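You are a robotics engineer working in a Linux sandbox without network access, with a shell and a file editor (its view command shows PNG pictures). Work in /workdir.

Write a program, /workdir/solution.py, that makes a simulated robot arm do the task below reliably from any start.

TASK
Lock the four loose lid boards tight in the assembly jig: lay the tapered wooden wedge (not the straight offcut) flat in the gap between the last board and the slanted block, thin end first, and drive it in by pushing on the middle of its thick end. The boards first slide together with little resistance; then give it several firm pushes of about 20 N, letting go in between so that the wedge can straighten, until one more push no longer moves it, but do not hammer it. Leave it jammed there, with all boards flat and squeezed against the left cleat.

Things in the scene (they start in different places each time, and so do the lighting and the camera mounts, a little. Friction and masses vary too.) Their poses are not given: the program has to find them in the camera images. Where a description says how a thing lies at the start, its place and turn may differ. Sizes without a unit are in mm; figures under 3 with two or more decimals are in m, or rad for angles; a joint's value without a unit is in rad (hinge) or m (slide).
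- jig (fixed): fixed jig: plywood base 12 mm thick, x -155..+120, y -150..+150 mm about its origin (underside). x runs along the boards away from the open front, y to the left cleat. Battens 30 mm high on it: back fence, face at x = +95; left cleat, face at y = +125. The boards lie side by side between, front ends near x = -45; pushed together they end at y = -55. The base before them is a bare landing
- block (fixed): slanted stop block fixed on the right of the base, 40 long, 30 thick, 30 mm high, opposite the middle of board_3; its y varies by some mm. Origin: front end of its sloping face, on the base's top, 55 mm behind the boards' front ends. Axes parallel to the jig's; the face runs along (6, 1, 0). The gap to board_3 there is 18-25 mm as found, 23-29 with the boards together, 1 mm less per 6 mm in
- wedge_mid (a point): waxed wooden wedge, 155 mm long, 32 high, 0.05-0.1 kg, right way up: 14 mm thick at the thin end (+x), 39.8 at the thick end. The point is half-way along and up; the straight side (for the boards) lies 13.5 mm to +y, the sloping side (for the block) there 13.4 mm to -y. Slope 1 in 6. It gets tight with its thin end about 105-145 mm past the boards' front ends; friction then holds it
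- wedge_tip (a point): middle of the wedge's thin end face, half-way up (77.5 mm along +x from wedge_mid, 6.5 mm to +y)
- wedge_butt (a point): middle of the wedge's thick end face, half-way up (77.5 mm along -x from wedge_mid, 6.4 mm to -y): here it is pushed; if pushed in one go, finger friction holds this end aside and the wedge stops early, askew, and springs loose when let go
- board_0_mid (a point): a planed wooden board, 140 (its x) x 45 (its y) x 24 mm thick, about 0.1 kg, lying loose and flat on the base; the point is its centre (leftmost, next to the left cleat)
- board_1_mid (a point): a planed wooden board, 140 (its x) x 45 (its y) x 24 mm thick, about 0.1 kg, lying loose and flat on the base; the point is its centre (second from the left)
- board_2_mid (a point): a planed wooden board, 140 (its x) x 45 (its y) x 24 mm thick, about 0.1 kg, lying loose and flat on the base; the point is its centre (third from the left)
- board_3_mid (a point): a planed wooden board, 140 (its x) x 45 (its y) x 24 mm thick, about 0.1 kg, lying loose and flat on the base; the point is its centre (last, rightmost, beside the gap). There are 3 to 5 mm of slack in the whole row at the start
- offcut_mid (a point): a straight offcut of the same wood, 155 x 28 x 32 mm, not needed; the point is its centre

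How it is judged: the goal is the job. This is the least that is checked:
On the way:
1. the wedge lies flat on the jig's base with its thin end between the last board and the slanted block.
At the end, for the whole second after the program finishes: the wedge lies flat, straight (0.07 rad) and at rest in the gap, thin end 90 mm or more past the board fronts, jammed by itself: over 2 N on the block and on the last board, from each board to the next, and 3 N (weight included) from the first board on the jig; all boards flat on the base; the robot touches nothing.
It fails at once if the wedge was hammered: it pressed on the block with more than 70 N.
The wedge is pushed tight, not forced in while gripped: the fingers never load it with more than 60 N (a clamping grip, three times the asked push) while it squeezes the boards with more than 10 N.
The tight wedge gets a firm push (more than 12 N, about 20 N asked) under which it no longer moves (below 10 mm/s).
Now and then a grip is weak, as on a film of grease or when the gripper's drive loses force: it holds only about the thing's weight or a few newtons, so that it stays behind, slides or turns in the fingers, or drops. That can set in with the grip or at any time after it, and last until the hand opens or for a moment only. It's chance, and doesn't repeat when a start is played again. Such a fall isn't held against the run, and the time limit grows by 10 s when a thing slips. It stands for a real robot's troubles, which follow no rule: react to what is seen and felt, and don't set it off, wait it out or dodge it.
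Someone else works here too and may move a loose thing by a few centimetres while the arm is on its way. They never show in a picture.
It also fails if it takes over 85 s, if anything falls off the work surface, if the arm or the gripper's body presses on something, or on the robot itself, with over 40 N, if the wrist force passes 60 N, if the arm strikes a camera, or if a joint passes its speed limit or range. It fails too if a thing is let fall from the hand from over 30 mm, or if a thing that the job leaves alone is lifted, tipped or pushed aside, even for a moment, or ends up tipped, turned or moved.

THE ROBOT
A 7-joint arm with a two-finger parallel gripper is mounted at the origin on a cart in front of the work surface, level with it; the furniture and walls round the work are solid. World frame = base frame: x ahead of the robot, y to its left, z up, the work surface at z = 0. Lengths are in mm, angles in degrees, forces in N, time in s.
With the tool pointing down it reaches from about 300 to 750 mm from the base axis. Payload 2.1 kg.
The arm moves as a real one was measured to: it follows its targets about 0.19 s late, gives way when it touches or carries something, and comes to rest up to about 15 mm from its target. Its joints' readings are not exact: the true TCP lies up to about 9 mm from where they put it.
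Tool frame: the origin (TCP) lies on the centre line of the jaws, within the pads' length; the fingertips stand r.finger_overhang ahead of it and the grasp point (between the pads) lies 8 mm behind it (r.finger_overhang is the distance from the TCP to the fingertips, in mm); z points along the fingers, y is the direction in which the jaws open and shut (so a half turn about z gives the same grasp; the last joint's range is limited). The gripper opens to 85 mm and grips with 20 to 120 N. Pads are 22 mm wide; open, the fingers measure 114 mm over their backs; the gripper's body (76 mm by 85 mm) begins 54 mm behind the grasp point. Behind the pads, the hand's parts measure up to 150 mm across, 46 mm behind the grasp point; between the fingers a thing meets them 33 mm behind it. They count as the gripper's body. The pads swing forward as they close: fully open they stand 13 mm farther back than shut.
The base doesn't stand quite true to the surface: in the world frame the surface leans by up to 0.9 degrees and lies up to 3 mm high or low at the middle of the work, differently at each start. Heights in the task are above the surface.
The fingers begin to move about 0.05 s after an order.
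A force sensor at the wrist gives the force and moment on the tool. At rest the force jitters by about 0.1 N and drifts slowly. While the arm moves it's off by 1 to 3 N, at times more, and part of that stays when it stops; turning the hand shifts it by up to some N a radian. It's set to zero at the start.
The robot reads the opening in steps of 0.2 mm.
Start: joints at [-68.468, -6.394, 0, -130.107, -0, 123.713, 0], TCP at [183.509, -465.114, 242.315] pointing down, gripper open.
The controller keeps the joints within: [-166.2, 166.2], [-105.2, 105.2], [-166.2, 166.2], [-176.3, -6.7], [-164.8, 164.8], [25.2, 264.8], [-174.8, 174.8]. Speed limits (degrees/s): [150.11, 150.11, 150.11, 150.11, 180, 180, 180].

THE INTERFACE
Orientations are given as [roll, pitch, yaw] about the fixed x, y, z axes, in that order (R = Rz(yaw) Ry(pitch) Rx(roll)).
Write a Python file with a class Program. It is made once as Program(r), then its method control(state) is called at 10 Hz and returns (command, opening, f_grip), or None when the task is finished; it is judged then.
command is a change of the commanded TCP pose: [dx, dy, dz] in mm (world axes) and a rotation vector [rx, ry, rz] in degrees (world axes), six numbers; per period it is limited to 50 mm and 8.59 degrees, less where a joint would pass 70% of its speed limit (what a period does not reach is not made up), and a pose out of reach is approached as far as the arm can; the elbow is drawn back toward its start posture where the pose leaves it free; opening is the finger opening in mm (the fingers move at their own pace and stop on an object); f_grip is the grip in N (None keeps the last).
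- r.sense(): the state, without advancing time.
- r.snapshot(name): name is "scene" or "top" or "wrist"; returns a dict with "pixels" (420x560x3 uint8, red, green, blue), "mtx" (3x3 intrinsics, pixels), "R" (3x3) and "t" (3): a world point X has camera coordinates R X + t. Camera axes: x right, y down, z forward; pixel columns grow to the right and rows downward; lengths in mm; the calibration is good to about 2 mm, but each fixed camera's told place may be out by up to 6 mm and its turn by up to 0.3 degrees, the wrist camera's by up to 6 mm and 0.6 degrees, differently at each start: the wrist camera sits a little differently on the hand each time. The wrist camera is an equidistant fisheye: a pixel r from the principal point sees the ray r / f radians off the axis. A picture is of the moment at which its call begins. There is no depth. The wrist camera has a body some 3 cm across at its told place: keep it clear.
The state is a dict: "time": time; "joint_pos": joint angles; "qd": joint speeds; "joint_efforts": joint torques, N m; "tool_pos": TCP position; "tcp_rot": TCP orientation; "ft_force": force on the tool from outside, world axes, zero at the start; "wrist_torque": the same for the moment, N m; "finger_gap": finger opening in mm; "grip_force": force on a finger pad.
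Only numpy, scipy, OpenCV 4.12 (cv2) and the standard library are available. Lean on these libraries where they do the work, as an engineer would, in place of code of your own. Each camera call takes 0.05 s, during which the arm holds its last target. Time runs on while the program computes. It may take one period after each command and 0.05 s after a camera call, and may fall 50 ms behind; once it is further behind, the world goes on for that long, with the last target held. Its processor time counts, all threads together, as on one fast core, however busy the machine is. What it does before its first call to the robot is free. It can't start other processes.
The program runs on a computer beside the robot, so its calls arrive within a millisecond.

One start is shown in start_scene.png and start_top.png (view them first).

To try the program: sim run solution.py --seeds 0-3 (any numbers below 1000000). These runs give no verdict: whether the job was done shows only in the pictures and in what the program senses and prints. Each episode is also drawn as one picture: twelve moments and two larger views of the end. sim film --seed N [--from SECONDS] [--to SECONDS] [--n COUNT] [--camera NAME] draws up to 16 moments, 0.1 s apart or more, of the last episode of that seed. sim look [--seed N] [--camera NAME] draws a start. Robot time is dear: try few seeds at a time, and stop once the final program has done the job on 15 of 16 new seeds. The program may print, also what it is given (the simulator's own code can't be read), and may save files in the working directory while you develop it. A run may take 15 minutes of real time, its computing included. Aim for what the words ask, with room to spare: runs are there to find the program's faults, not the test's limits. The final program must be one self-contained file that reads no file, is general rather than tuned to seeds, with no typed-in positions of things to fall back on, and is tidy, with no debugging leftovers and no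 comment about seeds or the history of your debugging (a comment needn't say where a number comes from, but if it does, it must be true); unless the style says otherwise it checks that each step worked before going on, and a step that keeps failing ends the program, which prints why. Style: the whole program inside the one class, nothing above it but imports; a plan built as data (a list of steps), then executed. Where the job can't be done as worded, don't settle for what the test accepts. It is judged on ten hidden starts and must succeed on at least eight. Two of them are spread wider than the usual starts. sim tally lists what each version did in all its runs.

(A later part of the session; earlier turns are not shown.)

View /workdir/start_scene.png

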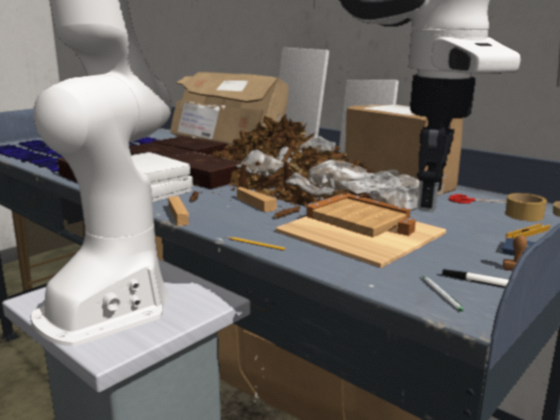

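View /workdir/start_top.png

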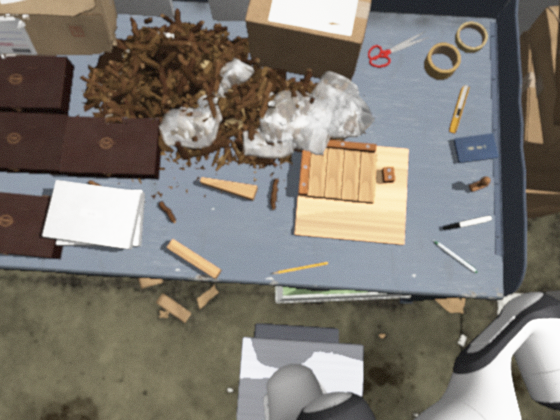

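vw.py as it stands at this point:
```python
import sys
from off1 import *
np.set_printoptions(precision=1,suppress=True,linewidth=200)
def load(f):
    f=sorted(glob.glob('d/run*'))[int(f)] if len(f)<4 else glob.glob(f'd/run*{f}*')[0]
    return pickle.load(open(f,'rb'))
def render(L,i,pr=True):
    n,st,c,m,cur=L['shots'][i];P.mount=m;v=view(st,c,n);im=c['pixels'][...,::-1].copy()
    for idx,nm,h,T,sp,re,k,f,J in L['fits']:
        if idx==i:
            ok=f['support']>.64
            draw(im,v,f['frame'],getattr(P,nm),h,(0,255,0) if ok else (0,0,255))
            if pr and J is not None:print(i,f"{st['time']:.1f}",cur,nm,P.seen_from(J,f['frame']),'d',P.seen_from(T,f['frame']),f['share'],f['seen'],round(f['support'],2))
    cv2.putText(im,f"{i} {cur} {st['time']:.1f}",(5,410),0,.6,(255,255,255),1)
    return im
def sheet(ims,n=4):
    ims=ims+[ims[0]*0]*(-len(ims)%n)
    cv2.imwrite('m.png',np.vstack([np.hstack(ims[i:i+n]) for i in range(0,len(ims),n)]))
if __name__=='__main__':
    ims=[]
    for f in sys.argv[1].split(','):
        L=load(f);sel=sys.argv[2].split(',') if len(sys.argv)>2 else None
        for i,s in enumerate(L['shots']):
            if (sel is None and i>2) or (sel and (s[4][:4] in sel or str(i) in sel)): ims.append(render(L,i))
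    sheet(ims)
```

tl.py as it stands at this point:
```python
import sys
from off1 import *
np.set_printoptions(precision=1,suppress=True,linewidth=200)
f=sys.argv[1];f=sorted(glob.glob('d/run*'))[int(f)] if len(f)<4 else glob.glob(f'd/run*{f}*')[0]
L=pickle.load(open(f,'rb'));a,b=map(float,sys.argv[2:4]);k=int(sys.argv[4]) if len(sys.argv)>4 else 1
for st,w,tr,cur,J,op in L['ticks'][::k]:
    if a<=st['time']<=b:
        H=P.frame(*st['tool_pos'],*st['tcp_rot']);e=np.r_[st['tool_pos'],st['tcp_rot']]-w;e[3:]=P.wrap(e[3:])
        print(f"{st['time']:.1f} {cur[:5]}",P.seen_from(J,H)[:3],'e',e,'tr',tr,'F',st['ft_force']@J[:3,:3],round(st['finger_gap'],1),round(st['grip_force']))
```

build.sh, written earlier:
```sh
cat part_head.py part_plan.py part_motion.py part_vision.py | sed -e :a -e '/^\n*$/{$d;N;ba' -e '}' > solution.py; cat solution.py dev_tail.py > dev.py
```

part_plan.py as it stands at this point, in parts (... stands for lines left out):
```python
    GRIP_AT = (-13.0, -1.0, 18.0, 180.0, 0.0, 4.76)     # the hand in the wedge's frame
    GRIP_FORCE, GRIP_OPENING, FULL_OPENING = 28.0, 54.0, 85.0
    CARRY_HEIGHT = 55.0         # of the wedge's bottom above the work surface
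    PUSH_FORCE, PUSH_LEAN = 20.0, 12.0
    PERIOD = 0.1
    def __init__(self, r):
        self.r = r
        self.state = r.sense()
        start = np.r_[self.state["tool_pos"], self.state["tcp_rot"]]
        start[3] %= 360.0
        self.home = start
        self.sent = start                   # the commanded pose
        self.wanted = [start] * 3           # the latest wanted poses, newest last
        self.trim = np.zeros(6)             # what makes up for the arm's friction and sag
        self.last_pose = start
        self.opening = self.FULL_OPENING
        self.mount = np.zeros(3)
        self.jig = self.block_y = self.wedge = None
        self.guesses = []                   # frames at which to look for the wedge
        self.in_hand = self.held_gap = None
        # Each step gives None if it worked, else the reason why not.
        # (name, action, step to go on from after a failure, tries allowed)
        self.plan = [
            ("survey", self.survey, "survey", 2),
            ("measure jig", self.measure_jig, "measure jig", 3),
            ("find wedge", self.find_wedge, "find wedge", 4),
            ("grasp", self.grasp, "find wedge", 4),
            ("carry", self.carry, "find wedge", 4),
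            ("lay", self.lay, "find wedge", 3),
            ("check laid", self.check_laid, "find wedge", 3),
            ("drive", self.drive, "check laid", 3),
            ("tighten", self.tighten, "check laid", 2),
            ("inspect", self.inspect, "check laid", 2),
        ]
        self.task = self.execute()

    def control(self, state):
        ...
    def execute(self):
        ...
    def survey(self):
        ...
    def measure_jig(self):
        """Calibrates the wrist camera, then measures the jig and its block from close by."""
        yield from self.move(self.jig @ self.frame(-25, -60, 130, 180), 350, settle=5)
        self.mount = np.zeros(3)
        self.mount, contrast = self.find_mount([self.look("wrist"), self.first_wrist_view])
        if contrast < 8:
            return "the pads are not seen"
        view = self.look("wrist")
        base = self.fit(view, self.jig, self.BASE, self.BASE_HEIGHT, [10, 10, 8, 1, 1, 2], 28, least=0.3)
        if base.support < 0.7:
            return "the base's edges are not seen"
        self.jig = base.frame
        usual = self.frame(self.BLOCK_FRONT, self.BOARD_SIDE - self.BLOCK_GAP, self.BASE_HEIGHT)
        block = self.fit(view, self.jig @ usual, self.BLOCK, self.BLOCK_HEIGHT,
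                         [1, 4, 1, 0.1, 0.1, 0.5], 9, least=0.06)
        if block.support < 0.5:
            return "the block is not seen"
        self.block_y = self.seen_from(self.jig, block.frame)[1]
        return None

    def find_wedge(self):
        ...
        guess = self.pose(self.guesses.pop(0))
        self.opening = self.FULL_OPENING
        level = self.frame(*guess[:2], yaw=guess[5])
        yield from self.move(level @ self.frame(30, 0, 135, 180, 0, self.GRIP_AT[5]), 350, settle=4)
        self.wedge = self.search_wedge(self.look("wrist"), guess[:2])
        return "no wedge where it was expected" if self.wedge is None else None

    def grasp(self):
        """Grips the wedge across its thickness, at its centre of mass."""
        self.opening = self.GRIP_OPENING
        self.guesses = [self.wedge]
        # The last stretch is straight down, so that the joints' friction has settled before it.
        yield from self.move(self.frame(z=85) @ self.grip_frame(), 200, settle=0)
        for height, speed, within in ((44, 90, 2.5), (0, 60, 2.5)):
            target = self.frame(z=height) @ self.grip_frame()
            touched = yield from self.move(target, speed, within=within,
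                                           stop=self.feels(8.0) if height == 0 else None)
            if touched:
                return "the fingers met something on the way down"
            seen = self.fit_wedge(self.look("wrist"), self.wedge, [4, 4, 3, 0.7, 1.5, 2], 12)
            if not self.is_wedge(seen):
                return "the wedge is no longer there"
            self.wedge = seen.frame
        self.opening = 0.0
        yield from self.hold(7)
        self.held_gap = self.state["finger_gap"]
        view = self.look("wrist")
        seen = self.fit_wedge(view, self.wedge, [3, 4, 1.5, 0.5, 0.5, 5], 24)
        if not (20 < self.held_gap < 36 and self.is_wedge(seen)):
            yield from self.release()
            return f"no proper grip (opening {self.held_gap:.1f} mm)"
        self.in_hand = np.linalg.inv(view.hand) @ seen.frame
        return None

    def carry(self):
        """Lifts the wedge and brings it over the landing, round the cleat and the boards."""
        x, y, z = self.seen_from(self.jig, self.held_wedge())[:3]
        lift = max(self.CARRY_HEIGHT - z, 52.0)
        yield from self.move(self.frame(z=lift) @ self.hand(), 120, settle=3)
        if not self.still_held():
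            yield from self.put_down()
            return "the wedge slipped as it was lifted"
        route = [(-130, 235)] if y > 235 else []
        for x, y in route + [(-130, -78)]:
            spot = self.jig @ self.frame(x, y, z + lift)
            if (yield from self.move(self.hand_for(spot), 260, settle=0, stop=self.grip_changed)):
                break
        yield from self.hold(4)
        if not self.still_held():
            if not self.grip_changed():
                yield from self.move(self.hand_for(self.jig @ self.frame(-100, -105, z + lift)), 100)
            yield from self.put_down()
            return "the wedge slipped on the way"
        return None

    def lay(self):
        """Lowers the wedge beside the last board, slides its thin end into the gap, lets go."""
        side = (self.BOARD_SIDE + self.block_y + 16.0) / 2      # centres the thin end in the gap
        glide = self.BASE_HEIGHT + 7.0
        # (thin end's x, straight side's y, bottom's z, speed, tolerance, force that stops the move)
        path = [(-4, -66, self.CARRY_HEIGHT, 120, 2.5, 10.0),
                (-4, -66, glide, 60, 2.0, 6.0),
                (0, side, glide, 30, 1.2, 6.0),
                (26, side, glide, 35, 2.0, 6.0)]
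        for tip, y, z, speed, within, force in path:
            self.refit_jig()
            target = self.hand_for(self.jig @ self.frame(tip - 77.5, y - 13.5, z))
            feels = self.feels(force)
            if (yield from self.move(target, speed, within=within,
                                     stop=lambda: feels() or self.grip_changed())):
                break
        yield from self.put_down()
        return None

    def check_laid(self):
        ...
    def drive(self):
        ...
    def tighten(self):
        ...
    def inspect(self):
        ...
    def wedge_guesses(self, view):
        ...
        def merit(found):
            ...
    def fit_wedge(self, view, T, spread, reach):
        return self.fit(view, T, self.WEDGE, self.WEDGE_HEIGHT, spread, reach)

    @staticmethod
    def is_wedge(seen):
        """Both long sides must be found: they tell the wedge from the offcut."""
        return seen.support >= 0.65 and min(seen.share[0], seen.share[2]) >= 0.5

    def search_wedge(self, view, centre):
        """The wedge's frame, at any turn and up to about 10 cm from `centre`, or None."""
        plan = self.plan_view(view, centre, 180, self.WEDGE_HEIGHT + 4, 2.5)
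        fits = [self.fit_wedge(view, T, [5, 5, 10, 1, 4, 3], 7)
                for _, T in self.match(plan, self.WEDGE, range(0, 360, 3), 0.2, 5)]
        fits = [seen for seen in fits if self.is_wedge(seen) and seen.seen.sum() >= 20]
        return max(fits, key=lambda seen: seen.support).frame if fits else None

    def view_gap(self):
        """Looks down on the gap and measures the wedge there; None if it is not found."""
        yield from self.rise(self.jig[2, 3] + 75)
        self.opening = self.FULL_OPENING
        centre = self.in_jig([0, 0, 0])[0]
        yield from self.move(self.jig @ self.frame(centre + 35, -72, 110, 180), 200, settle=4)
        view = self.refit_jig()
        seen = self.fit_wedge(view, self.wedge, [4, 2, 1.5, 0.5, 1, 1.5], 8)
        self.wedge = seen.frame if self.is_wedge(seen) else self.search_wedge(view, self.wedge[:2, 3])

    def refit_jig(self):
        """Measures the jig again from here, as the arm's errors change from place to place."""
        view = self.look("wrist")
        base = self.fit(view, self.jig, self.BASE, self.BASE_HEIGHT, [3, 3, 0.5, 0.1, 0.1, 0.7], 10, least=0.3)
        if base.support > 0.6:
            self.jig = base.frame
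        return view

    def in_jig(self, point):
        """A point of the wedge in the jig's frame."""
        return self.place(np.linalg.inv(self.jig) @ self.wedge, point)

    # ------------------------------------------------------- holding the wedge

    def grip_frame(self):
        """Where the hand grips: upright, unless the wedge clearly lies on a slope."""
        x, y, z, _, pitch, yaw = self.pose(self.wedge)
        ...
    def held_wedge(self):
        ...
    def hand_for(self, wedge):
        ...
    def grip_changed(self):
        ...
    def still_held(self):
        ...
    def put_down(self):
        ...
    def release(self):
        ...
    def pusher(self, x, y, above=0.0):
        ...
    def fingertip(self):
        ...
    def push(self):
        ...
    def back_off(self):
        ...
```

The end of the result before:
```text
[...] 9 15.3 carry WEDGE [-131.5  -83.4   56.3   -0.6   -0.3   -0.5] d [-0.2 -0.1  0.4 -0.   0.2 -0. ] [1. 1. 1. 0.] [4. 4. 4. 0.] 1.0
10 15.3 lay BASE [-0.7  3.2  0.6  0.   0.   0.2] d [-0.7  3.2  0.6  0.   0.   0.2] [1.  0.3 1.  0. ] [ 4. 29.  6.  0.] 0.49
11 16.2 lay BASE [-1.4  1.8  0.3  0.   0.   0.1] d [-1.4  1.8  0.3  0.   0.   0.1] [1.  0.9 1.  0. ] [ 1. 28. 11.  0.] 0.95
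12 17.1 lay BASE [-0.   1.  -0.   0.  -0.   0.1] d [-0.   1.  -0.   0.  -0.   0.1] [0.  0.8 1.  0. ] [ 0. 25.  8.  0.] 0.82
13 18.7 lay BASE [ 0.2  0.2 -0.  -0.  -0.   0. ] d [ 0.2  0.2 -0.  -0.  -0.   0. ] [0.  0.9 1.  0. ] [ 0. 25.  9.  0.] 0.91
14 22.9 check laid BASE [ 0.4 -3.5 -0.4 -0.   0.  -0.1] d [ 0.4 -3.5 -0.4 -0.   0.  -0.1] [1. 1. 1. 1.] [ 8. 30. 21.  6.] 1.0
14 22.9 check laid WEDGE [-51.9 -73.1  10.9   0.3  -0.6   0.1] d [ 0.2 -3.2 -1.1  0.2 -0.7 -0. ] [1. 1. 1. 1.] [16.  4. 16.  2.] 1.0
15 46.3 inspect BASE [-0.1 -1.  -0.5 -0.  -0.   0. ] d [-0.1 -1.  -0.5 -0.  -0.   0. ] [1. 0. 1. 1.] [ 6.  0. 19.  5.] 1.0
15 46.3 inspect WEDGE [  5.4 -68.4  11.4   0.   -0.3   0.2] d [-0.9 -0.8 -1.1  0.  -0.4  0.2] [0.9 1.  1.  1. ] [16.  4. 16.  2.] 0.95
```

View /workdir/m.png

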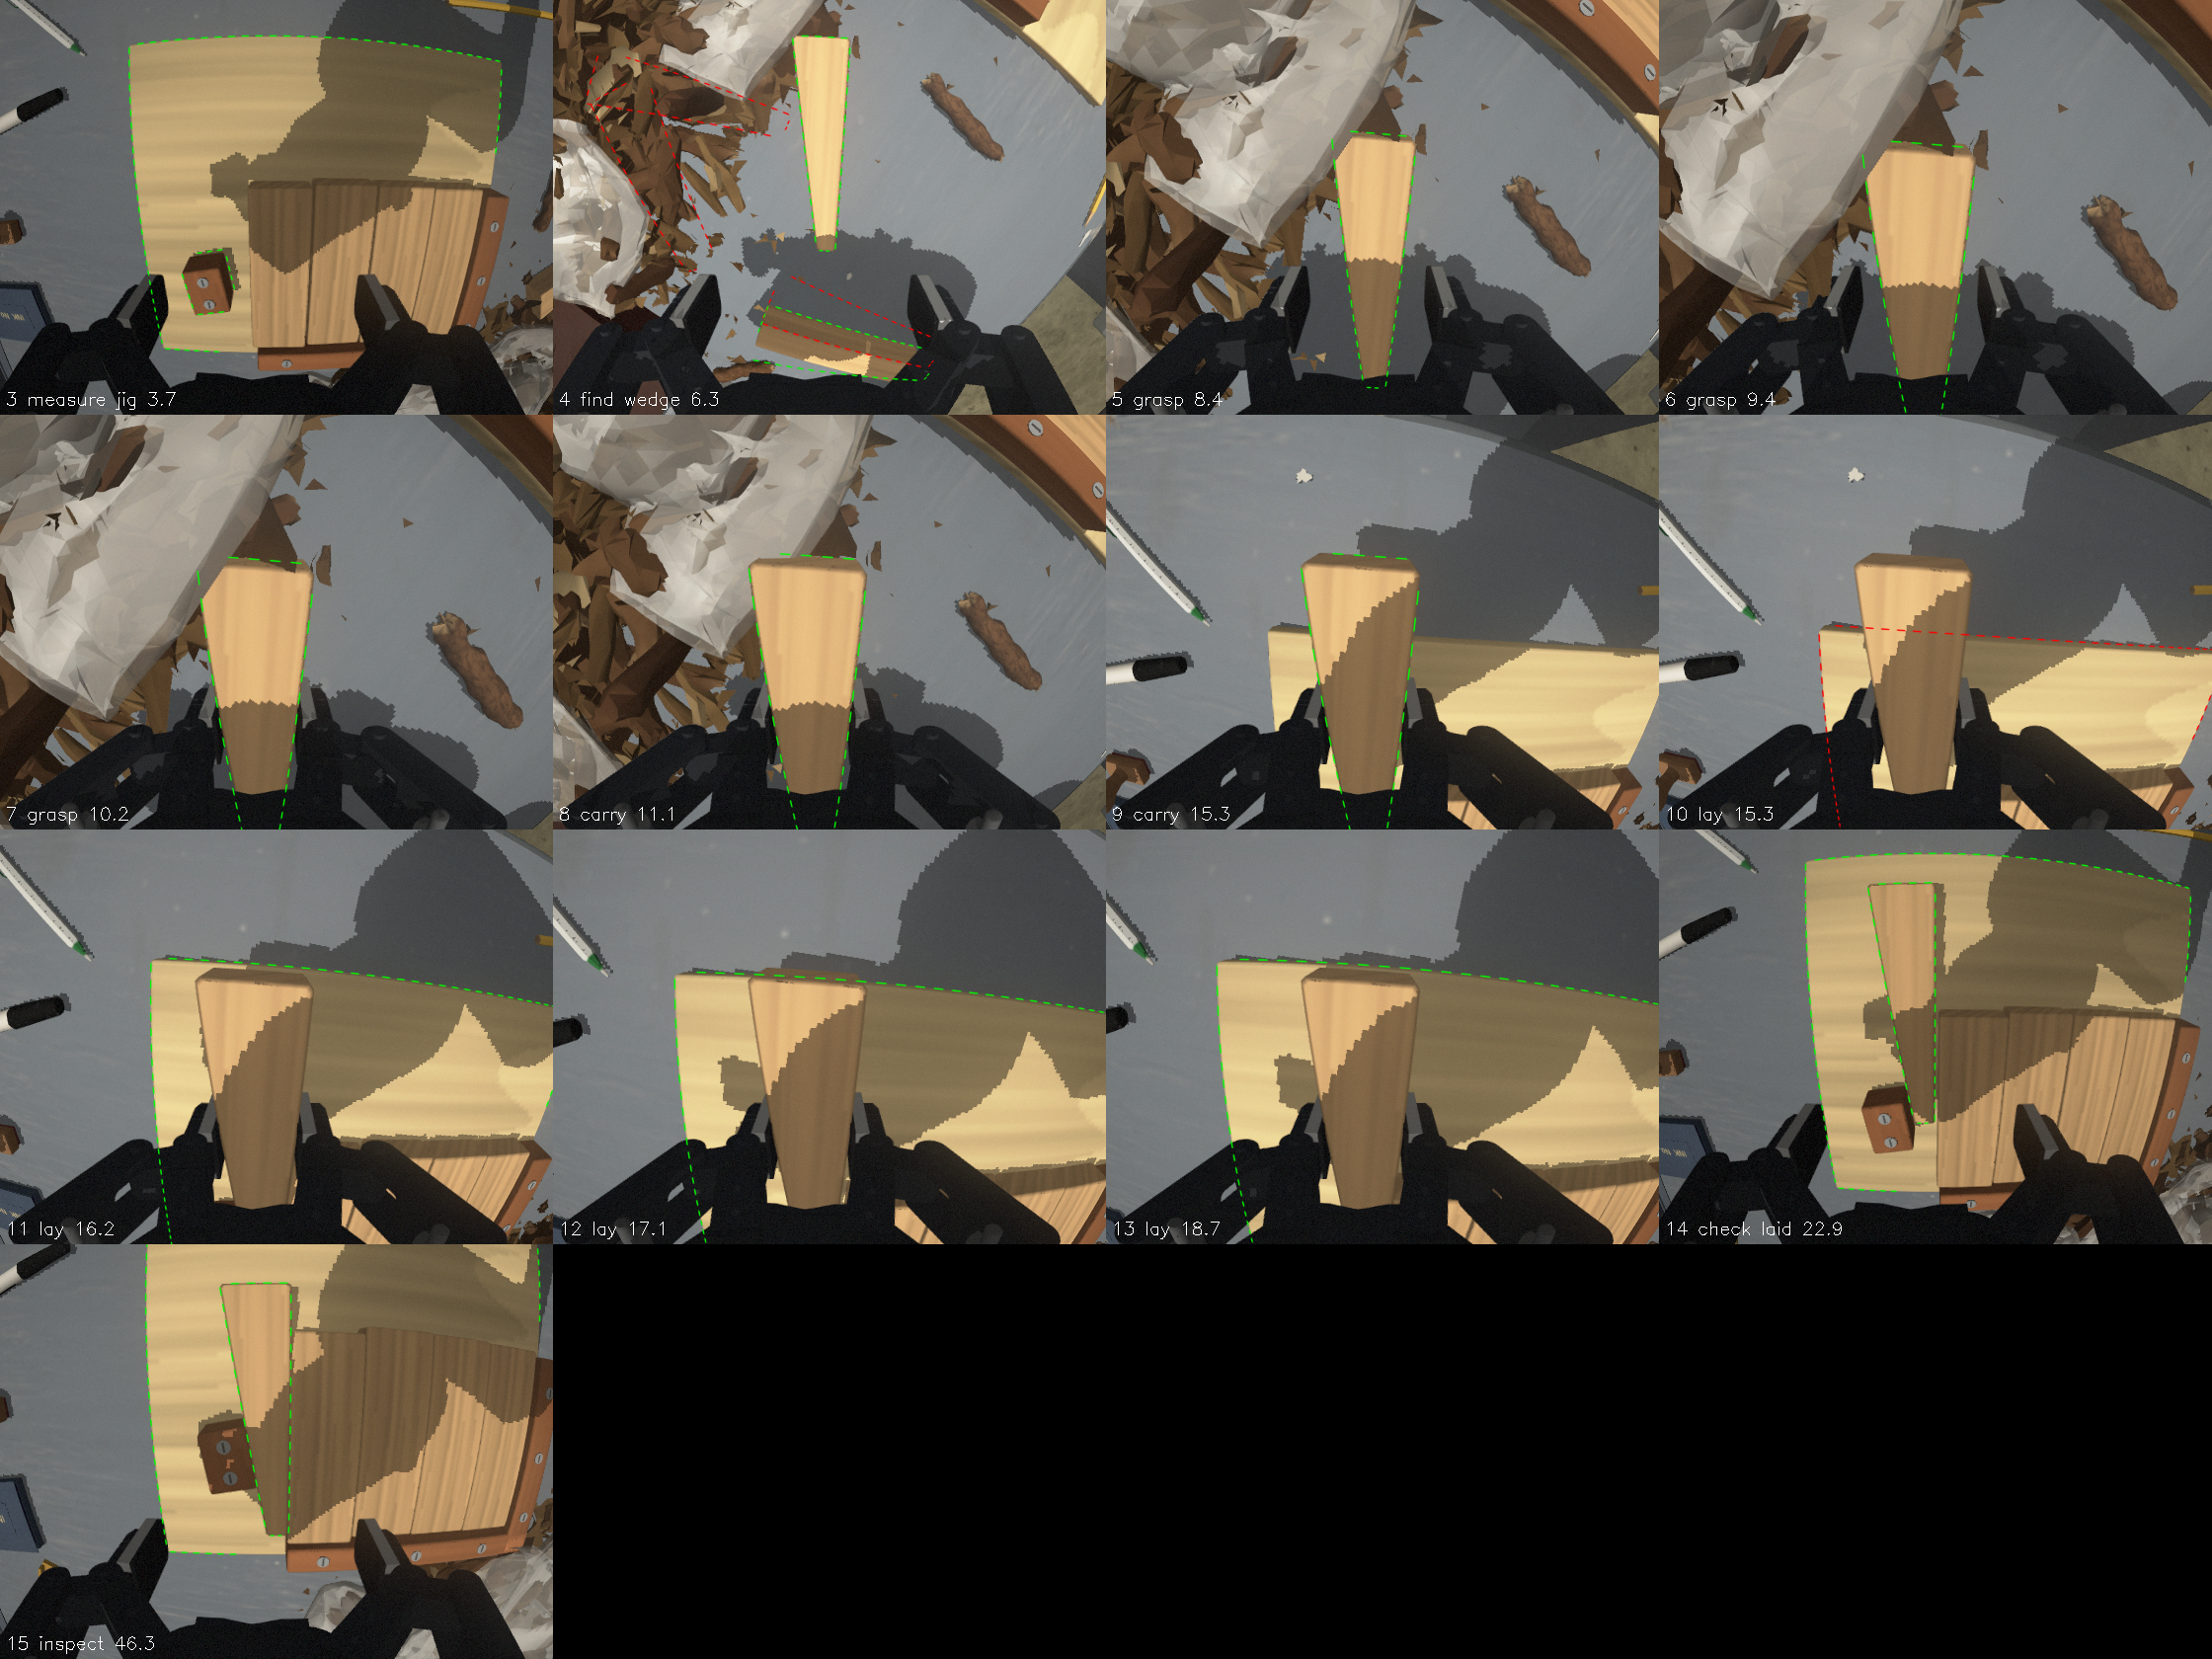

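```bash
cd /workdir; python3 - <<'E'
s=open('part_plan.py').read()
def rep(a,b):
    global s
    assert s.count(a)==1,a
    s=s.replace(a,b)
def between(a,b,new):
    global s
    i=s.index(a);j=s.index(b,i);s=s[:i]+new+s[j:]
between("    def grasp(self):","    def lay(self):",'''    def grasp(self):
        """Grips the wedge across its thickness, at its centre of mass."""
        self.opening = self.GRIP_OPENING
        self.guesses = [self.wedge]
        # The last stretch is straight down, so that the joints' friction has settled before it.
        yield from self.move(self.frame(z=85) @ self.grip_frame(), 200, settle=0)
        yield from self.move(self.frame(z=44) @ self.grip_frame(), 90, within=2.5)
        seen = self.fit_wedge(self.look("wrist"), self.wedge, [4, 4, 3, 0.7, 1.5, 2], 12)
        if not self.is_wedge(seen):
            return "the wedge is no longer there"
        self.wedge = seen.frame
        if (yield from self.move(self.grip_frame(), 60, within=2.5, stop=self.feels(8.0))):
            return "the fingers met something on the way down"
        self.opening = 0.0
        yield from self.hold(7)
        self.held_gap = self.state["finger_gap"]
        if not 24 < self.held_gap < 35:
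            yield from self.release()
            return f"no proper grip (opening {self.held_gap:.1f} mm)"
        # The jaws have centred it; how far along and how deep it sits follows from the last look.
        x, _, z, _, pitch, yaw = self.seen_from(self.hand() @ self.frame(roll=180), self.wedge)
        centred = self.frame(x, 0, z, 180, 0, 0)
        self.in_hand = self.frame(roll=180) @ self.frame(x, 0, z, 0, pitch, np.clip(yaw, -9.5, 0))
        view = self.look("wrist")
        seen = self.fit_wedge(view, view.hand @ self.in_hand, [3, 2, 1.5, 0.5, 0.5, 3], 14)
        self.in_sight = self.is_wedge(seen)     # clutter can hide the thick end
        if self.in_sight:
            self.in_hand = np.linalg.inv(view.hand) @ seen.frame
        return None

    def carry(self):
        """Lifts the wedge and brings it over the landing, round the cleat and the boards."""
        _, y, z = self.seen_from(self.jig, self.held_wedge())[:3]
        lift = max(self.CARRY_HEIGHT - z, 52.0)
        yield from self.move(self.frame(z=lift) @ self.hand(), 120, settle=3)
        if self.grip_changed() or (self.in_sight and not self.still_held()):
            yield from self.put_down()
            return "the wedge slipped as it was lifted"
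        route = [(-130, 235)] if y > 235 else []
        for x, y in route + [(-130, -78)]:
            spot = self.jig @ self.frame(x, y, z + lift)
            if (yield from self.move(self.hand_for(spot), 260, settle=0, stop=self.grip_changed)):
                break
        yield from self.hold(4)
        if not self.still_held():
            if not self.grip_changed():
                yield from self.move(self.hand_for(self.jig @ self.frame(-100, -105, z + lift)), 100)
            yield from self.put_down()
            return "the wedge slipped on the way"
        return None

''')
rep("        centred = self.frame(x, 0, z, 180, 0, 0)\n","")
rep("        self.in_hand = self.held_gap = None\n","        self.in_hand = self.held_gap = None\n        self.in_sight = False\n")
rep("            self.refit_jig()\n","            self.jig = self.jig_in(self.look(\"wrist\"))\n")
rep("self.WEDGE_HEIGHT, spread, reach)","self.WEDGE_HEIGHT, spread, reach, piece=7.0)")
between("    def search_wedge","    def in_jig",'''    def search_wedge(self, view, centre):
        """The wedge's frame, at any turn and up to about 10 cm from `centre`, or None."""
        plan = self.plan_view(view, centre, 180, self.WEDGE_HEIGHT + 4, 2.5)
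        best, best_merit = None, 0.0
        for score, T in self.match(plan, self.WEDGE, range(0, 360, 3), 0.2, 5):
            seen = self.fit_wedge(view, T, [5, 5, 10, 1, 4, 3], 7)
            merit = score + seen.support
            if self.is_wedge(seen) and seen.seen.sum() >= 30 and merit > max(best_merit, 1.55):
                best, best_merit = seen.frame, merit
        return best

    def view_gap(self):
        """Looks down on the gap and measures the wedge there; None if it is not found."""
        yield from self.rise(self.jig[2, 3] + 75)
        self.opening = self.FULL_OPENING
        centre = self.in_jig([0, 0, 0])[0]
        yield from self.move(self.jig @ self.frame(min(centre + 35, 15), -72, 115, 180), 200, settle=4)
        view = self.look("wrist")
        to_view = self.jig_in(view) @ np.linalg.inv(self.jig)
        expected = to_view @ self.wedge
        seen = self.fit_wedge(view, expected, [4, 2, 1.5, 0.5, 1, 1.5], 8)
        found = seen.frame if seen.support > 0.75 else self.search_wedge(view, expected[:2, 3])
        self.wedge = None if found is None else np.linalg.inv(to_view) @ found

    def jig_in(self, view):
        """The jig as measured from this view: the arm's errors change from place to place."""
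        base = self.fit(view, self.jig, self.BASE, self.BASE_HEIGHT, [3, 3, 0.5, 0.1, 0.1, 0.7], 12, least=0.3)
        return base.frame if base.support > 0.6 else self.jig

''')
rep("if block.support < 0.5:","if block.support < 0.4:")
open('part_plan.py','w').write(s)
E
sh build.sh; sim run dev.py --seeds 4-11
```

```text
seed 4: ran (46.32 s, 1.82 s of it while the program computed)
  peaks (forces smoothed over 0.04 s; joint_speed as a share of its limit): {'wrist_N': 19.94, 'joint_speed': 0.39}
  printed:
    The wedge is 128 mm in and 0.0 degrees askew.
    Done: the wedge is jammed and the boards are locked.
    run_1799223931.75.pkl mount [0.6 1.2 2.4] block -80.6 surve@0 measu@0 find @3 grasp@7 carry@11 lay@17 check@23 drive@24 tight@31 inspe@43
    pushes -68.7/19N/0,-4 -68.7/19N/0,-4 -68.72/19N/0,-4 -68.69/19N/0,-4
    final [  5.5 -67.7  13.6  -0.1   0.5   0. ] butt [-72.  -74.2  14.3]
seed 5: ran (43.43 s, 1.88 s of it while the program computed)
  peaks (forces smoothed over 0.04 s; joint_speed as a share of its limit): {'wrist_N': 19.73, 'joint_speed': 0.37}
  printed:
    The wedge is 128 mm in and 0.0 degrees askew.
    Done: the wedge is jammed and the boards are locked.
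    run_1799223931.52.pkl mount [-2.6  0.   0.6] block -81.1 surve@0 measu@0 find @4 grasp@6 carry@10 lay@15 check@20 drive@21 tight@28 inspe@40
    pushes -68.84/19N/0,-5 -68.81/19N/1,-4 -68.81/19N/0,-4 -68.78/19N/1,-4
    final [  5.7 -68.3  13.9  -0.1   1.1   0. ] butt [-71.7 -74.7  15.4]
seed 6: ran (44.02 s, 1.77 s of it while the program computed)
  peaks (forces smoothed over 0.04 s; joint_speed as a share of its limit): {'wrist_N': 19.76, 'joint_speed': 0.33}
  printed:
    The wedge is 121 mm in and -0.1 degrees askew.
    Done: the wedge is jammed and the boards are locked.
    run_1799223931.69.pkl mount [ 1.6 -0.6 -6. ] block -79.7 surve@0 measu@0 find @3 grasp@6 carry@10 lay@14 check@21 drive@22 tight@29 inspe@41
    pushes -76.62/19N/-0,-4 -76.6/19N/1,-4 -76.59/19N/0,-4 -76.61/19N/0,-4
    final [ -2.  -69.    7.7   0.    0.6  -0.1] butt [-79.5 -75.3   8.5]
seed 7: ran (44.58 s, 2.98 s of it while the program computed)
  peaks (forces smoothed over 0.04 s; joint_speed as a share of its limit): {'wrist_N': 7.88, 'joint_speed': 0.4}
  printed:
    33.3 s, drive: the wedge did not get tight
    39.0 s, drive: the wedge did not get tight
    43.3 s, drive: the wedge did not get tight
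    Stopped: 'drive' failed 3 times.
    run_1799223931.52.pkl mount [ 1.8  3.  -3.2] block -74.3 surve@0 measu@0 find @4 grasp@7 carry@11 lay@17 check@24 drive@26 check@33 drive@35 check@39 drive@41
    pushes
    final [-12.9 -70.7  -1.8  -4.2   0.7  -0. ] butt [-90.4 -77.   -0.3]
seed 8: ran (45.24 s, 1.79 s of it while the program computed)
  peaks (forces smoothed over 0.04 s; joint_speed as a share of its limit): {'wrist_N': 19.71, 'joint_speed': 0.37}; upsets: ['wedge was moved 16 mm at 6.2 s']
  printed:
    The wedge is 129 mm in and 0.1 degrees askew.
    Done: the wedge is jammed and the boards are locked.
    run_1799223966.60.pkl mount [ 3.   3.6 -3.2] block -81.0 surve@0 measu@0 find @4 grasp@7 carry@11 lay@17 check@22 drive@24 tight@30 inspe@42
    pushes -69.22/19N/0,-4 -69.21/19N/0,-4 -69.19/19N/0,-4 -69.2/19N/0,-4
    final [  6.5 -68.   14.3  -0.   -0.8   0.1] butt [-71.  -74.6  13.2]
seed 9: ran (45.65 s, 1.7 s of it while the program computed)
  peaks (forces smoothed over 0.04 s; joint_speed as a share of its limit): {'wrist_N': 19.63, 'joint_speed': 0.44}; upsets: ['wedge was moved 22 mm at 5.3 s']
  printed:
    The wedge is 113 mm in and 0.2 degrees askew.
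    Done: the wedge is jammed and the boards are locked.
    run_1799223966.61.pkl mount [ 1.6 -1.  -3.8] block -78.9 surve@0 measu@0 find @4 grasp@7 carry@10 lay@16 check@23 drive@24 tight@31 inspe@42
    pushes -84.85/19N/0,-4 -84.83/19N/0,-4 -84.82/19N/0,-4 -84.81/19N/0,-4
    final [ -9.9 -68.2  11.9  -0.1   0.2   0.2] butt [-87.3 -74.9  12.2]
seed 10: ran (49.35 s, 1.7 s of it while the program computed)
  peaks (forces smoothed over 0.04 s; joint_speed as a share of its limit): {'wrist_N': 19.74, 'joint_speed': 0.36}
  printed:
    The wedge is 136 mm in and -0.1 degrees askew.
    Done: the wedge is jammed and the boards are locked.
    run_1799223968.99.pkl mount [5.4 5.  0.8] block -82.4 surve@0 measu@0 find @3 grasp@8 carry@11 lay@18 check@23 drive@24 tight@32 inspe@46
    pushes -61.24/19N/0,-4 -61.24/19N/0,-4 -61.24/19N/1,-4 -61.23/19N/1,-4
    final [ 13.4 -68.   14.3  -0.1   0.3  -0.1] butt [-64.1 -74.3  14.7]
seed 11: ran (45.83 s, 1.68 s of it while the program computed)
  peaks (forces smoothed over 0.04 s; joint_speed as a share of its limit): {'wrist_N': 21.82, 'joint_speed': 0.36}
  printed:
    The wedge is 113 mm in and 0.4 degrees askew.
    Done: the wedge is jammed and the boards are locked.
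    run_1799223969.54.pkl mount [ 6.4 -0.2 -0.2] block -78.5 surve@0 measu@0 find @3 grasp@7 carry@11 lay@17 check@24 drive@25 tight@31 inspe@42
    pushes -85.5/19N/-1,-9 -85.47/19N/-0,-9 -85.44/19N/-0,-10 -85.43/19N/0,-9
    final [ -9.7 -68.   12.2  -0.    0.3   0.4] butt [-87.2 -74.9  12.5]
seed 4 drawn, picture: /workdir/pics/film_33_4.png
seed 5 drawn, picture: /workdir/pics/film_33_5.png
seed 6 drawn, picture: /workdir/pics/film_33_6.png
seed 7 drawn, picture: /workdir/pics/film_33_7.png
seed 8 drawn, picture: /workdir/pics/film_33_8.png
seed 9 drawn, picture: /workdir/pics/film_33_9.png
seed 10 drawn, picture: /workdir/pics/film_33_10.png
seed 11 drawn, picture: /workdir/pics/film_33_11.png
8 run
```

```bash
cd /workdir; ls d | grep run; python3 vw.py 931.52 meas,chec,lay; python3 tl.py 969.54 29 35 2
```

View /workdir/m.png

```text
run_1799223718.27.pkl
run_1799223821.20.pkl
run_1799223821.24.pkl
run_1799223821.28.pkl
run_1799223931.52.pkl
run_1799223931.69.pkl
run_1799223931.75.pkl
run_1799223966.60.pkl
run_1799223966.61.pkl
run_1799223968.99.pkl
run_1799223969.54.pkl
3 3.9 measure jig BASE [ 3.8 -6.6  6.6  4.4  1.5 -0.3] d [ 3.8 -6.6  6.6  4.4  1.5 -0.3] [0.1 0.9 1.  0.7] [ 8. 30. 18.  6.] 0.82
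3 3.9 measure jig BLOCK [  9.9 -74.3  11.8  -0.    0.    0.2] d [-0.1  6.7 -0.2 -0.   0.   0.2] [0. 0. 1. 0.] [0. 0. 4. 3.] 0.57
9 17.5 lay BASE [-10.9   5.7  -0.2  -0.   -0.    2.3] d [-10.9   5.7  -0.2  -0.   -0.    2.3] [0.  0.7 0.8 0. ] [ 0. 30.  6.  0.] 0.69
10 18.2 lay BASE [ 3.1 -2.9  0.  -0.  -0.  -0.9] d [ 3.1 -2.9  0.  -0.  -0.  -0.9] [0.  1.  0.7 0. ] [ 0. 28. 11.  0.] 0.92
11 19.3 lay BASE [-0.4  1.2 -0.  -0.  -0.   0. ] d [-0.4  1.2 -0.  -0.  -0.   0. ] [0.  0.8 0.9 0. ] [ 0. 24.  8.  0.] 0.78
12 21.2 lay BASE [ 0.7  0.3 -0.  -0.  -0.  -0.1] d [ 0.7  0.3 -0.  -0.  -0.  -0.1] [0.  1.  0.7 0. ] [ 0. 25. 10.  0.] 0.91
13 26.0 check laid BASE [ 7.  -6.8 -0.6 -0.1  0.1 -1.6] d [ 7.  -6.8 -0.6 -0.1  0.1 -1.6] [0.2 0.9 1.  0.5] [ 8. 30. 20.  6.] 0.81
13 26.0 check laid WEDGE [-47.5 -74.2  16.4  -0.   -0.6  -2.7] d [-3.6  1.4 -3.7 -0.1 -0.9 -1. ] [1.  1.  0.4 1. ] [22.  6. 20.  2.] 0.74
13 26.0 check laid WEDGE [-49.2 -75.7   1.2  -4.6  -2.3  -2.5] d [-0.5 -0.8  5.8 -0.3 -0.9  0.4] [0.9 1.  1.  1. ] [22.  6. 20.  2.] 0.96
13 26.0 check laid WEDGE [-130.7  -71.1   -3.2   -3.1    7.5   90.2] d [-1.6 -0.8  3.4 -1.9  3.2  0.3] [1.  1.  0.2 0.5] [22.  6. 22.  2.] 0.65
13 26.0 check laid WEDGE [-127.6  -26.     8.     3.3   -9.6  -98.8] d [ 4.3  4.9 18.   1.5 -5.6  0.5] [0.3 0.7 1.  0. ] [22.  6. 22.  2.] 0.62
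13 26.0 check laid WEDGE [-64.  -75.5  14.   -3.9  -0.5  -2.6] d [ 2.5 -0.5 18.9  0.4  0.9  0.5] [0.8 1.  0.9 1. ] [22.  6. 20.  2.] 0.88
13 26.0 check laid WEDGE [ -67.6 -135.2    3.2   -3.9   -3.3   -9.8] d [ 0.9 -1.6  3.7  0.2 -1.4 -0.9] [0.1 0.2 1.  0. ] [22.  6. 22.  2.] 0.48
14 34.9 check laid BASE [ 6.9 -6.7 -0.9 -0.1  0.1 -1.5] d [ 6.9 -6.7 -0.9 -0.1  0.1 -1.5] [0.2 0.9 1.  1.5] [ 8. 30. 20.  2.] 0.87
14 34.9 check laid WEDGE [-51.1 -75.8   0.4  -4.6  -2.9  -2.3] d [-1.9 -0.3 -0.4  0.  -0.6  0.1] [0.7 0.7 0.2 0. ] [22.  6. 22.  2.] 0.46
14 34.9 check laid WEDGE [-134.   -72.7  -11.5   -0.6    2.7   89. ] d [-2.1  4.6 -4.9  0.7 -1.6 -0.9] [1.  1.  0.1 0.5] [22.  6. 22.  2.] 0.62
14 34.9 check laid WEDGE [-131.2  -61.1   -2.3    2.3   -4.1 -100. ] d [ 3.8 -0.4  5.1  0.3 -0.1 -0.9] [0.2 0.3 1.  0. ] [22.  6. 22.  2.] 0.56
14 34.9 check laid WEDGE [-128.7  -26.4    3.3    2.8   -4.8  -99.9] d [ 4.4  1.7 13.2  0.8 -0.7 -0.7] [0.3 0.3 1.  0. ] [22.  6. 22.  2.] 0.58
14 34.9 check laid WEDGE [-11.  -76.3  -2.4  -4.3   0.3  -1.2] d [ 0.5  0.1  1.3 -0.   1.6 -1.1] [1. 1. 1. 0.] [22.  6. 22.  2.] 0.96
14 34.9 check laid WEDGE [-128.7   19.2   -3.1   -1.4   13.4   91.6] d [-6.2 -0.9 10.3 -0.3  9.   1.9] [1.  0.3 0.2 0. ] [22.  6. 22.  2.] 0.56
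15 40.8 check laid BASE [ 2.6 -6.7 -0.1 -0.  -0.  -1.2] d [ 2.6 -6.7 -0.1 -0.  -0.  -1.2] [0.1 0.  1.  0.8] [ 8.  5. 19.  5.] 0.65
15 40.8 check laid WEDGE [-11.8 -77.   -1.9  -4.3   0.7  -1.2] d [ 3.2 -0.5 -0.1 -0.   0.5 -0.3] [0.9 1.  1.  0. ] [22.  6. 22.  2.] 0.9
29.2 drive [-116.6  -77.7   35.5] e [-4.1 -2.4 -1.  -0.5 -0.  -0. ] tr [ 4.6 -0.5 -1.5  0.9  0.5 -0.4] F [-0.8  0.1  0.2] 0.0 0
29.4 drive [-114.3  -76.7   35.5] e [-4.5 -1.3 -1.  -0.1  0.1 -0.1] tr [ 4.9  0.3 -0.1  0.9  0.5 -0.4] F [-0.6 -0.2 -0.2] 0.0 0
29.6 drive [-111.6  -75.8   36. ] e [-4.4 -0.4 -0.5  0.   0.1 -0.1] tr [ 5.2  0.7  0.1  0.9  0.4 -0.4] F [-0.5 -0.1  0.1] 0.0 0
29.8 drive [-108.7  -74.9   36.7] e [-4.2  0.5  0.1  0.1  0.1 -0. ] tr [ 5.4  0.8  0.1  0.9  0.4 -0.4] F [-0.6  0.2 -0. ] 0.0 0
30.0 drive [-106.2  -74.6   36.7] e [-4.4  0.9  0.1  0.1  0.1 -0. ] tr [ 5.6  0.6 -0.   0.9  0.4 -0.3] F [-0.9  0.1  0.5] 0.0 0
30.2 drive [-103.4  -74.3   36.6] e [-4.4  1.1  0.1  0.1  0.  -0. ] tr [ 5.9 -0.1 -0.1  0.8  0.3 -0.3] F [-1.4  0.4  0.1] 0.0 1
30.4 drive [-101.   -74.1   36.5] e [-4.6  1.3 -0.   0.1  0.1  0. ] tr [ 6.2 -1.5 -0.1  0.8  0.3 -0.3] F [-3.5  0.2  2.4] 0.0 2
30.6 drive [-100.9  -74.2   36.4] e [-7.3  1.5 -0.2  0.2  0.3  0. ] tr [ 8.4 -2.9 -0.   0.7  0.2 -0.3] F [-4.3  1.2  2.7] -0.0 2
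30.8 drive [-100.7  -74.3   36.4] e [ 3.6 -0.3  0.   0.3  0.5  0. ] tr [ 8.4 -2.9 -0.   0.7  0.2 -0.3] F [-5.9  1.4  3.5] -0.0 3
31.0 drive [-100.9  -74.3   36.2] e [13.9 -1.  -0.1  0.6  0.5 -0.2] tr [ 8.4 -2.9 -0.   0.7  0.2 -0.3] F [-2.6  0.9  1.4] -0.0 1
31.2 drive [-102.3  -75.3   35.7] e [12.3 -1.8 -0.6  0.9  0.5 -0.7] tr [ 8.4 -2.9 -0.   0.7  0.2 -0.3] F [-0.3  0.2  0.3] 0.0 0
31.4 tight [-104.8  -76.3   34.8] e [ 7.3 -2.3 -1.6  1.2  0.6 -1. ] tr [ 8.4 -2.9 -0.   0.7  0.2 -0.3] F [-0.2 -0.1  0. ] 0.0 0
31.6 tight [-104.8  -75.7   34.7] e [ 2.4 -1.1 -1.7  1.3  0.6 -1. ] tr [ 8.4 -2.9 -0.   0.7  0.2 -0.3] F [-0.1  0.   0.3] 0.0 0
31.8 tight [-104.1  -75.2   34.9] e [-1.8 -0.1 -1.6  1.1  0.6 -0.3] tr [ 8.4 -2.9 -0.   0.7  0.2 -0.3] F [-0.   0.1  0.3] 0.0 0
32.0 tight [-100.7  -75.1   36.5] e [-3.4  0.2  0.   0.9  0.4 -0.1] tr [ 8.4 -2.9 -0.   0.7  0.2 -0.3] F [-2.4  0.1  0.5] 0.0 2
32.2 tight [-99.2 -74.3  36.3] e [-9.2  1.8 -1.1  0.8  0.5 -0.1] tr [ 8.4 -2.9 -0.   0.7  0.2 -0.3] F [-5.1 -1.2  2.8] 0.0 3
32.4 tight [-98.9 -74.4  36.3] e [-18.9   2.8  -3.3   0.7   0.6  -0.1] tr [ 8.4 -2.9 -0.   0.7  0.2 -0.3] F [-8.6  0.2  5.1] -0.0 4
32.6 tight [-98.6 -74.5  36.4] e [-26.3   3.   -6.2   0.9   1.2  -0.2] tr [ 8.4 -2.9 -0.   0.7  0.2 -0.3] F [-13.6   1.3   7.4] -0.0 7
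32.8 tight [-98.3 -74.7  36.5] e [-29.7   2.8  -8.6   1.3   2.   -0.3] tr [ 8.4 -2.9 -0.   0.7  0.2 -0.3] F [-17.6   1.2  10.2] 0.0 9
33.0 tight [-98.2 -74.7  36.6] e [-30.9   2.3 -10.6   1.4   2.5  -0.4] tr [ 8.4 -2.9 -0.   0.7  0.2 -0.3] F [-19.1   1.1  10.6] 0.0 10
33.2 tight [-98.1 -74.7  36.7] e [-31.7   2.1 -12.6   1.5   2.8  -0.5] tr [ 8.4 -2.9 -0.   0.7  0.2 -0.3] F [-19.2   0.9   9.5] 0.0 10
33.4 tight [-98.1 -74.7  36.8] e [-17.9   1.   -8.7   1.6   3.   -0.5] tr [ 8.4 -2.9 -0.   0.7  0.2 -0.3] F [-18.8   0.3   8.3] 0.0 9
33.6 tight [-98.4 -74.7  36.6] e [ 0.3 -0.3 -3.6  1.6  3.  -0.5] tr [ 8.4 -2.9 -0.   0.7  0.2 -0.3] F [-13.7   0.5   7.8] 0.0 7
33.8 tight [-98.9 -74.5  36.3] e [13.6 -1.2  0.   1.5  2.6 -0.7] tr [ 8.4 -2.9 -0.   0.7  0.2 -0.3] F [-4.8  0.2  2.7] 0.0 2
34.0 tight [-100.6  -74.6   35.7] e [11.9 -1.1 -0.6  1.3  1.3 -0.7] tr [ 8.4 -2.9 -0.   0.7  0.2 -0.3] F [0.2 0.2 0.5] 0.0 0
34.2 tight [-103.7  -75.7   34.6] e [ 6.2 -1.6 -1.8  1.2  1.1 -0.7] tr [ 8.4 -2.9 -0.   0.7  0.2 -0.3] F [-0.1 -0.1 -0. ] 0.0 0
34.4 tight [-103.6  -75.7   34.7] e [ 1.4 -1.  -1.8  1.2  1.  -0.7] tr [ 8.4 -2.9 -0.   0.7  0.2 -0.3] F [-0.1  0.   0.1] 0.0 0
34.6 tight [-103.1  -75.7   34.9] e [-3.1 -0.5 -1.6  1.2  1.  -0.7] tr [ 8.4 -2.9 -0.   0.7  0.2 -0.3] F [-0.3  0.   0. ] 0.0 0
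34.8 tight [-99.5 -76.8  36.8] e [-4.7 -1.4  0.3  1.   0.6 -0.5] tr [ 8.4 -2.9 -0.   0.7  0.2 -0.3] F [ 0.3  0.2 -0.2] 0.0 0
35.0 tight [-99.1 -76.7  36.6] e [-14.1   0.   -1.2   1.    0.7  -0.3] tr [ 8.4 -2.9 -0.   0.7  0.2 -0.3] F [-4.8 -0.4  2.4] 0.0 3
```

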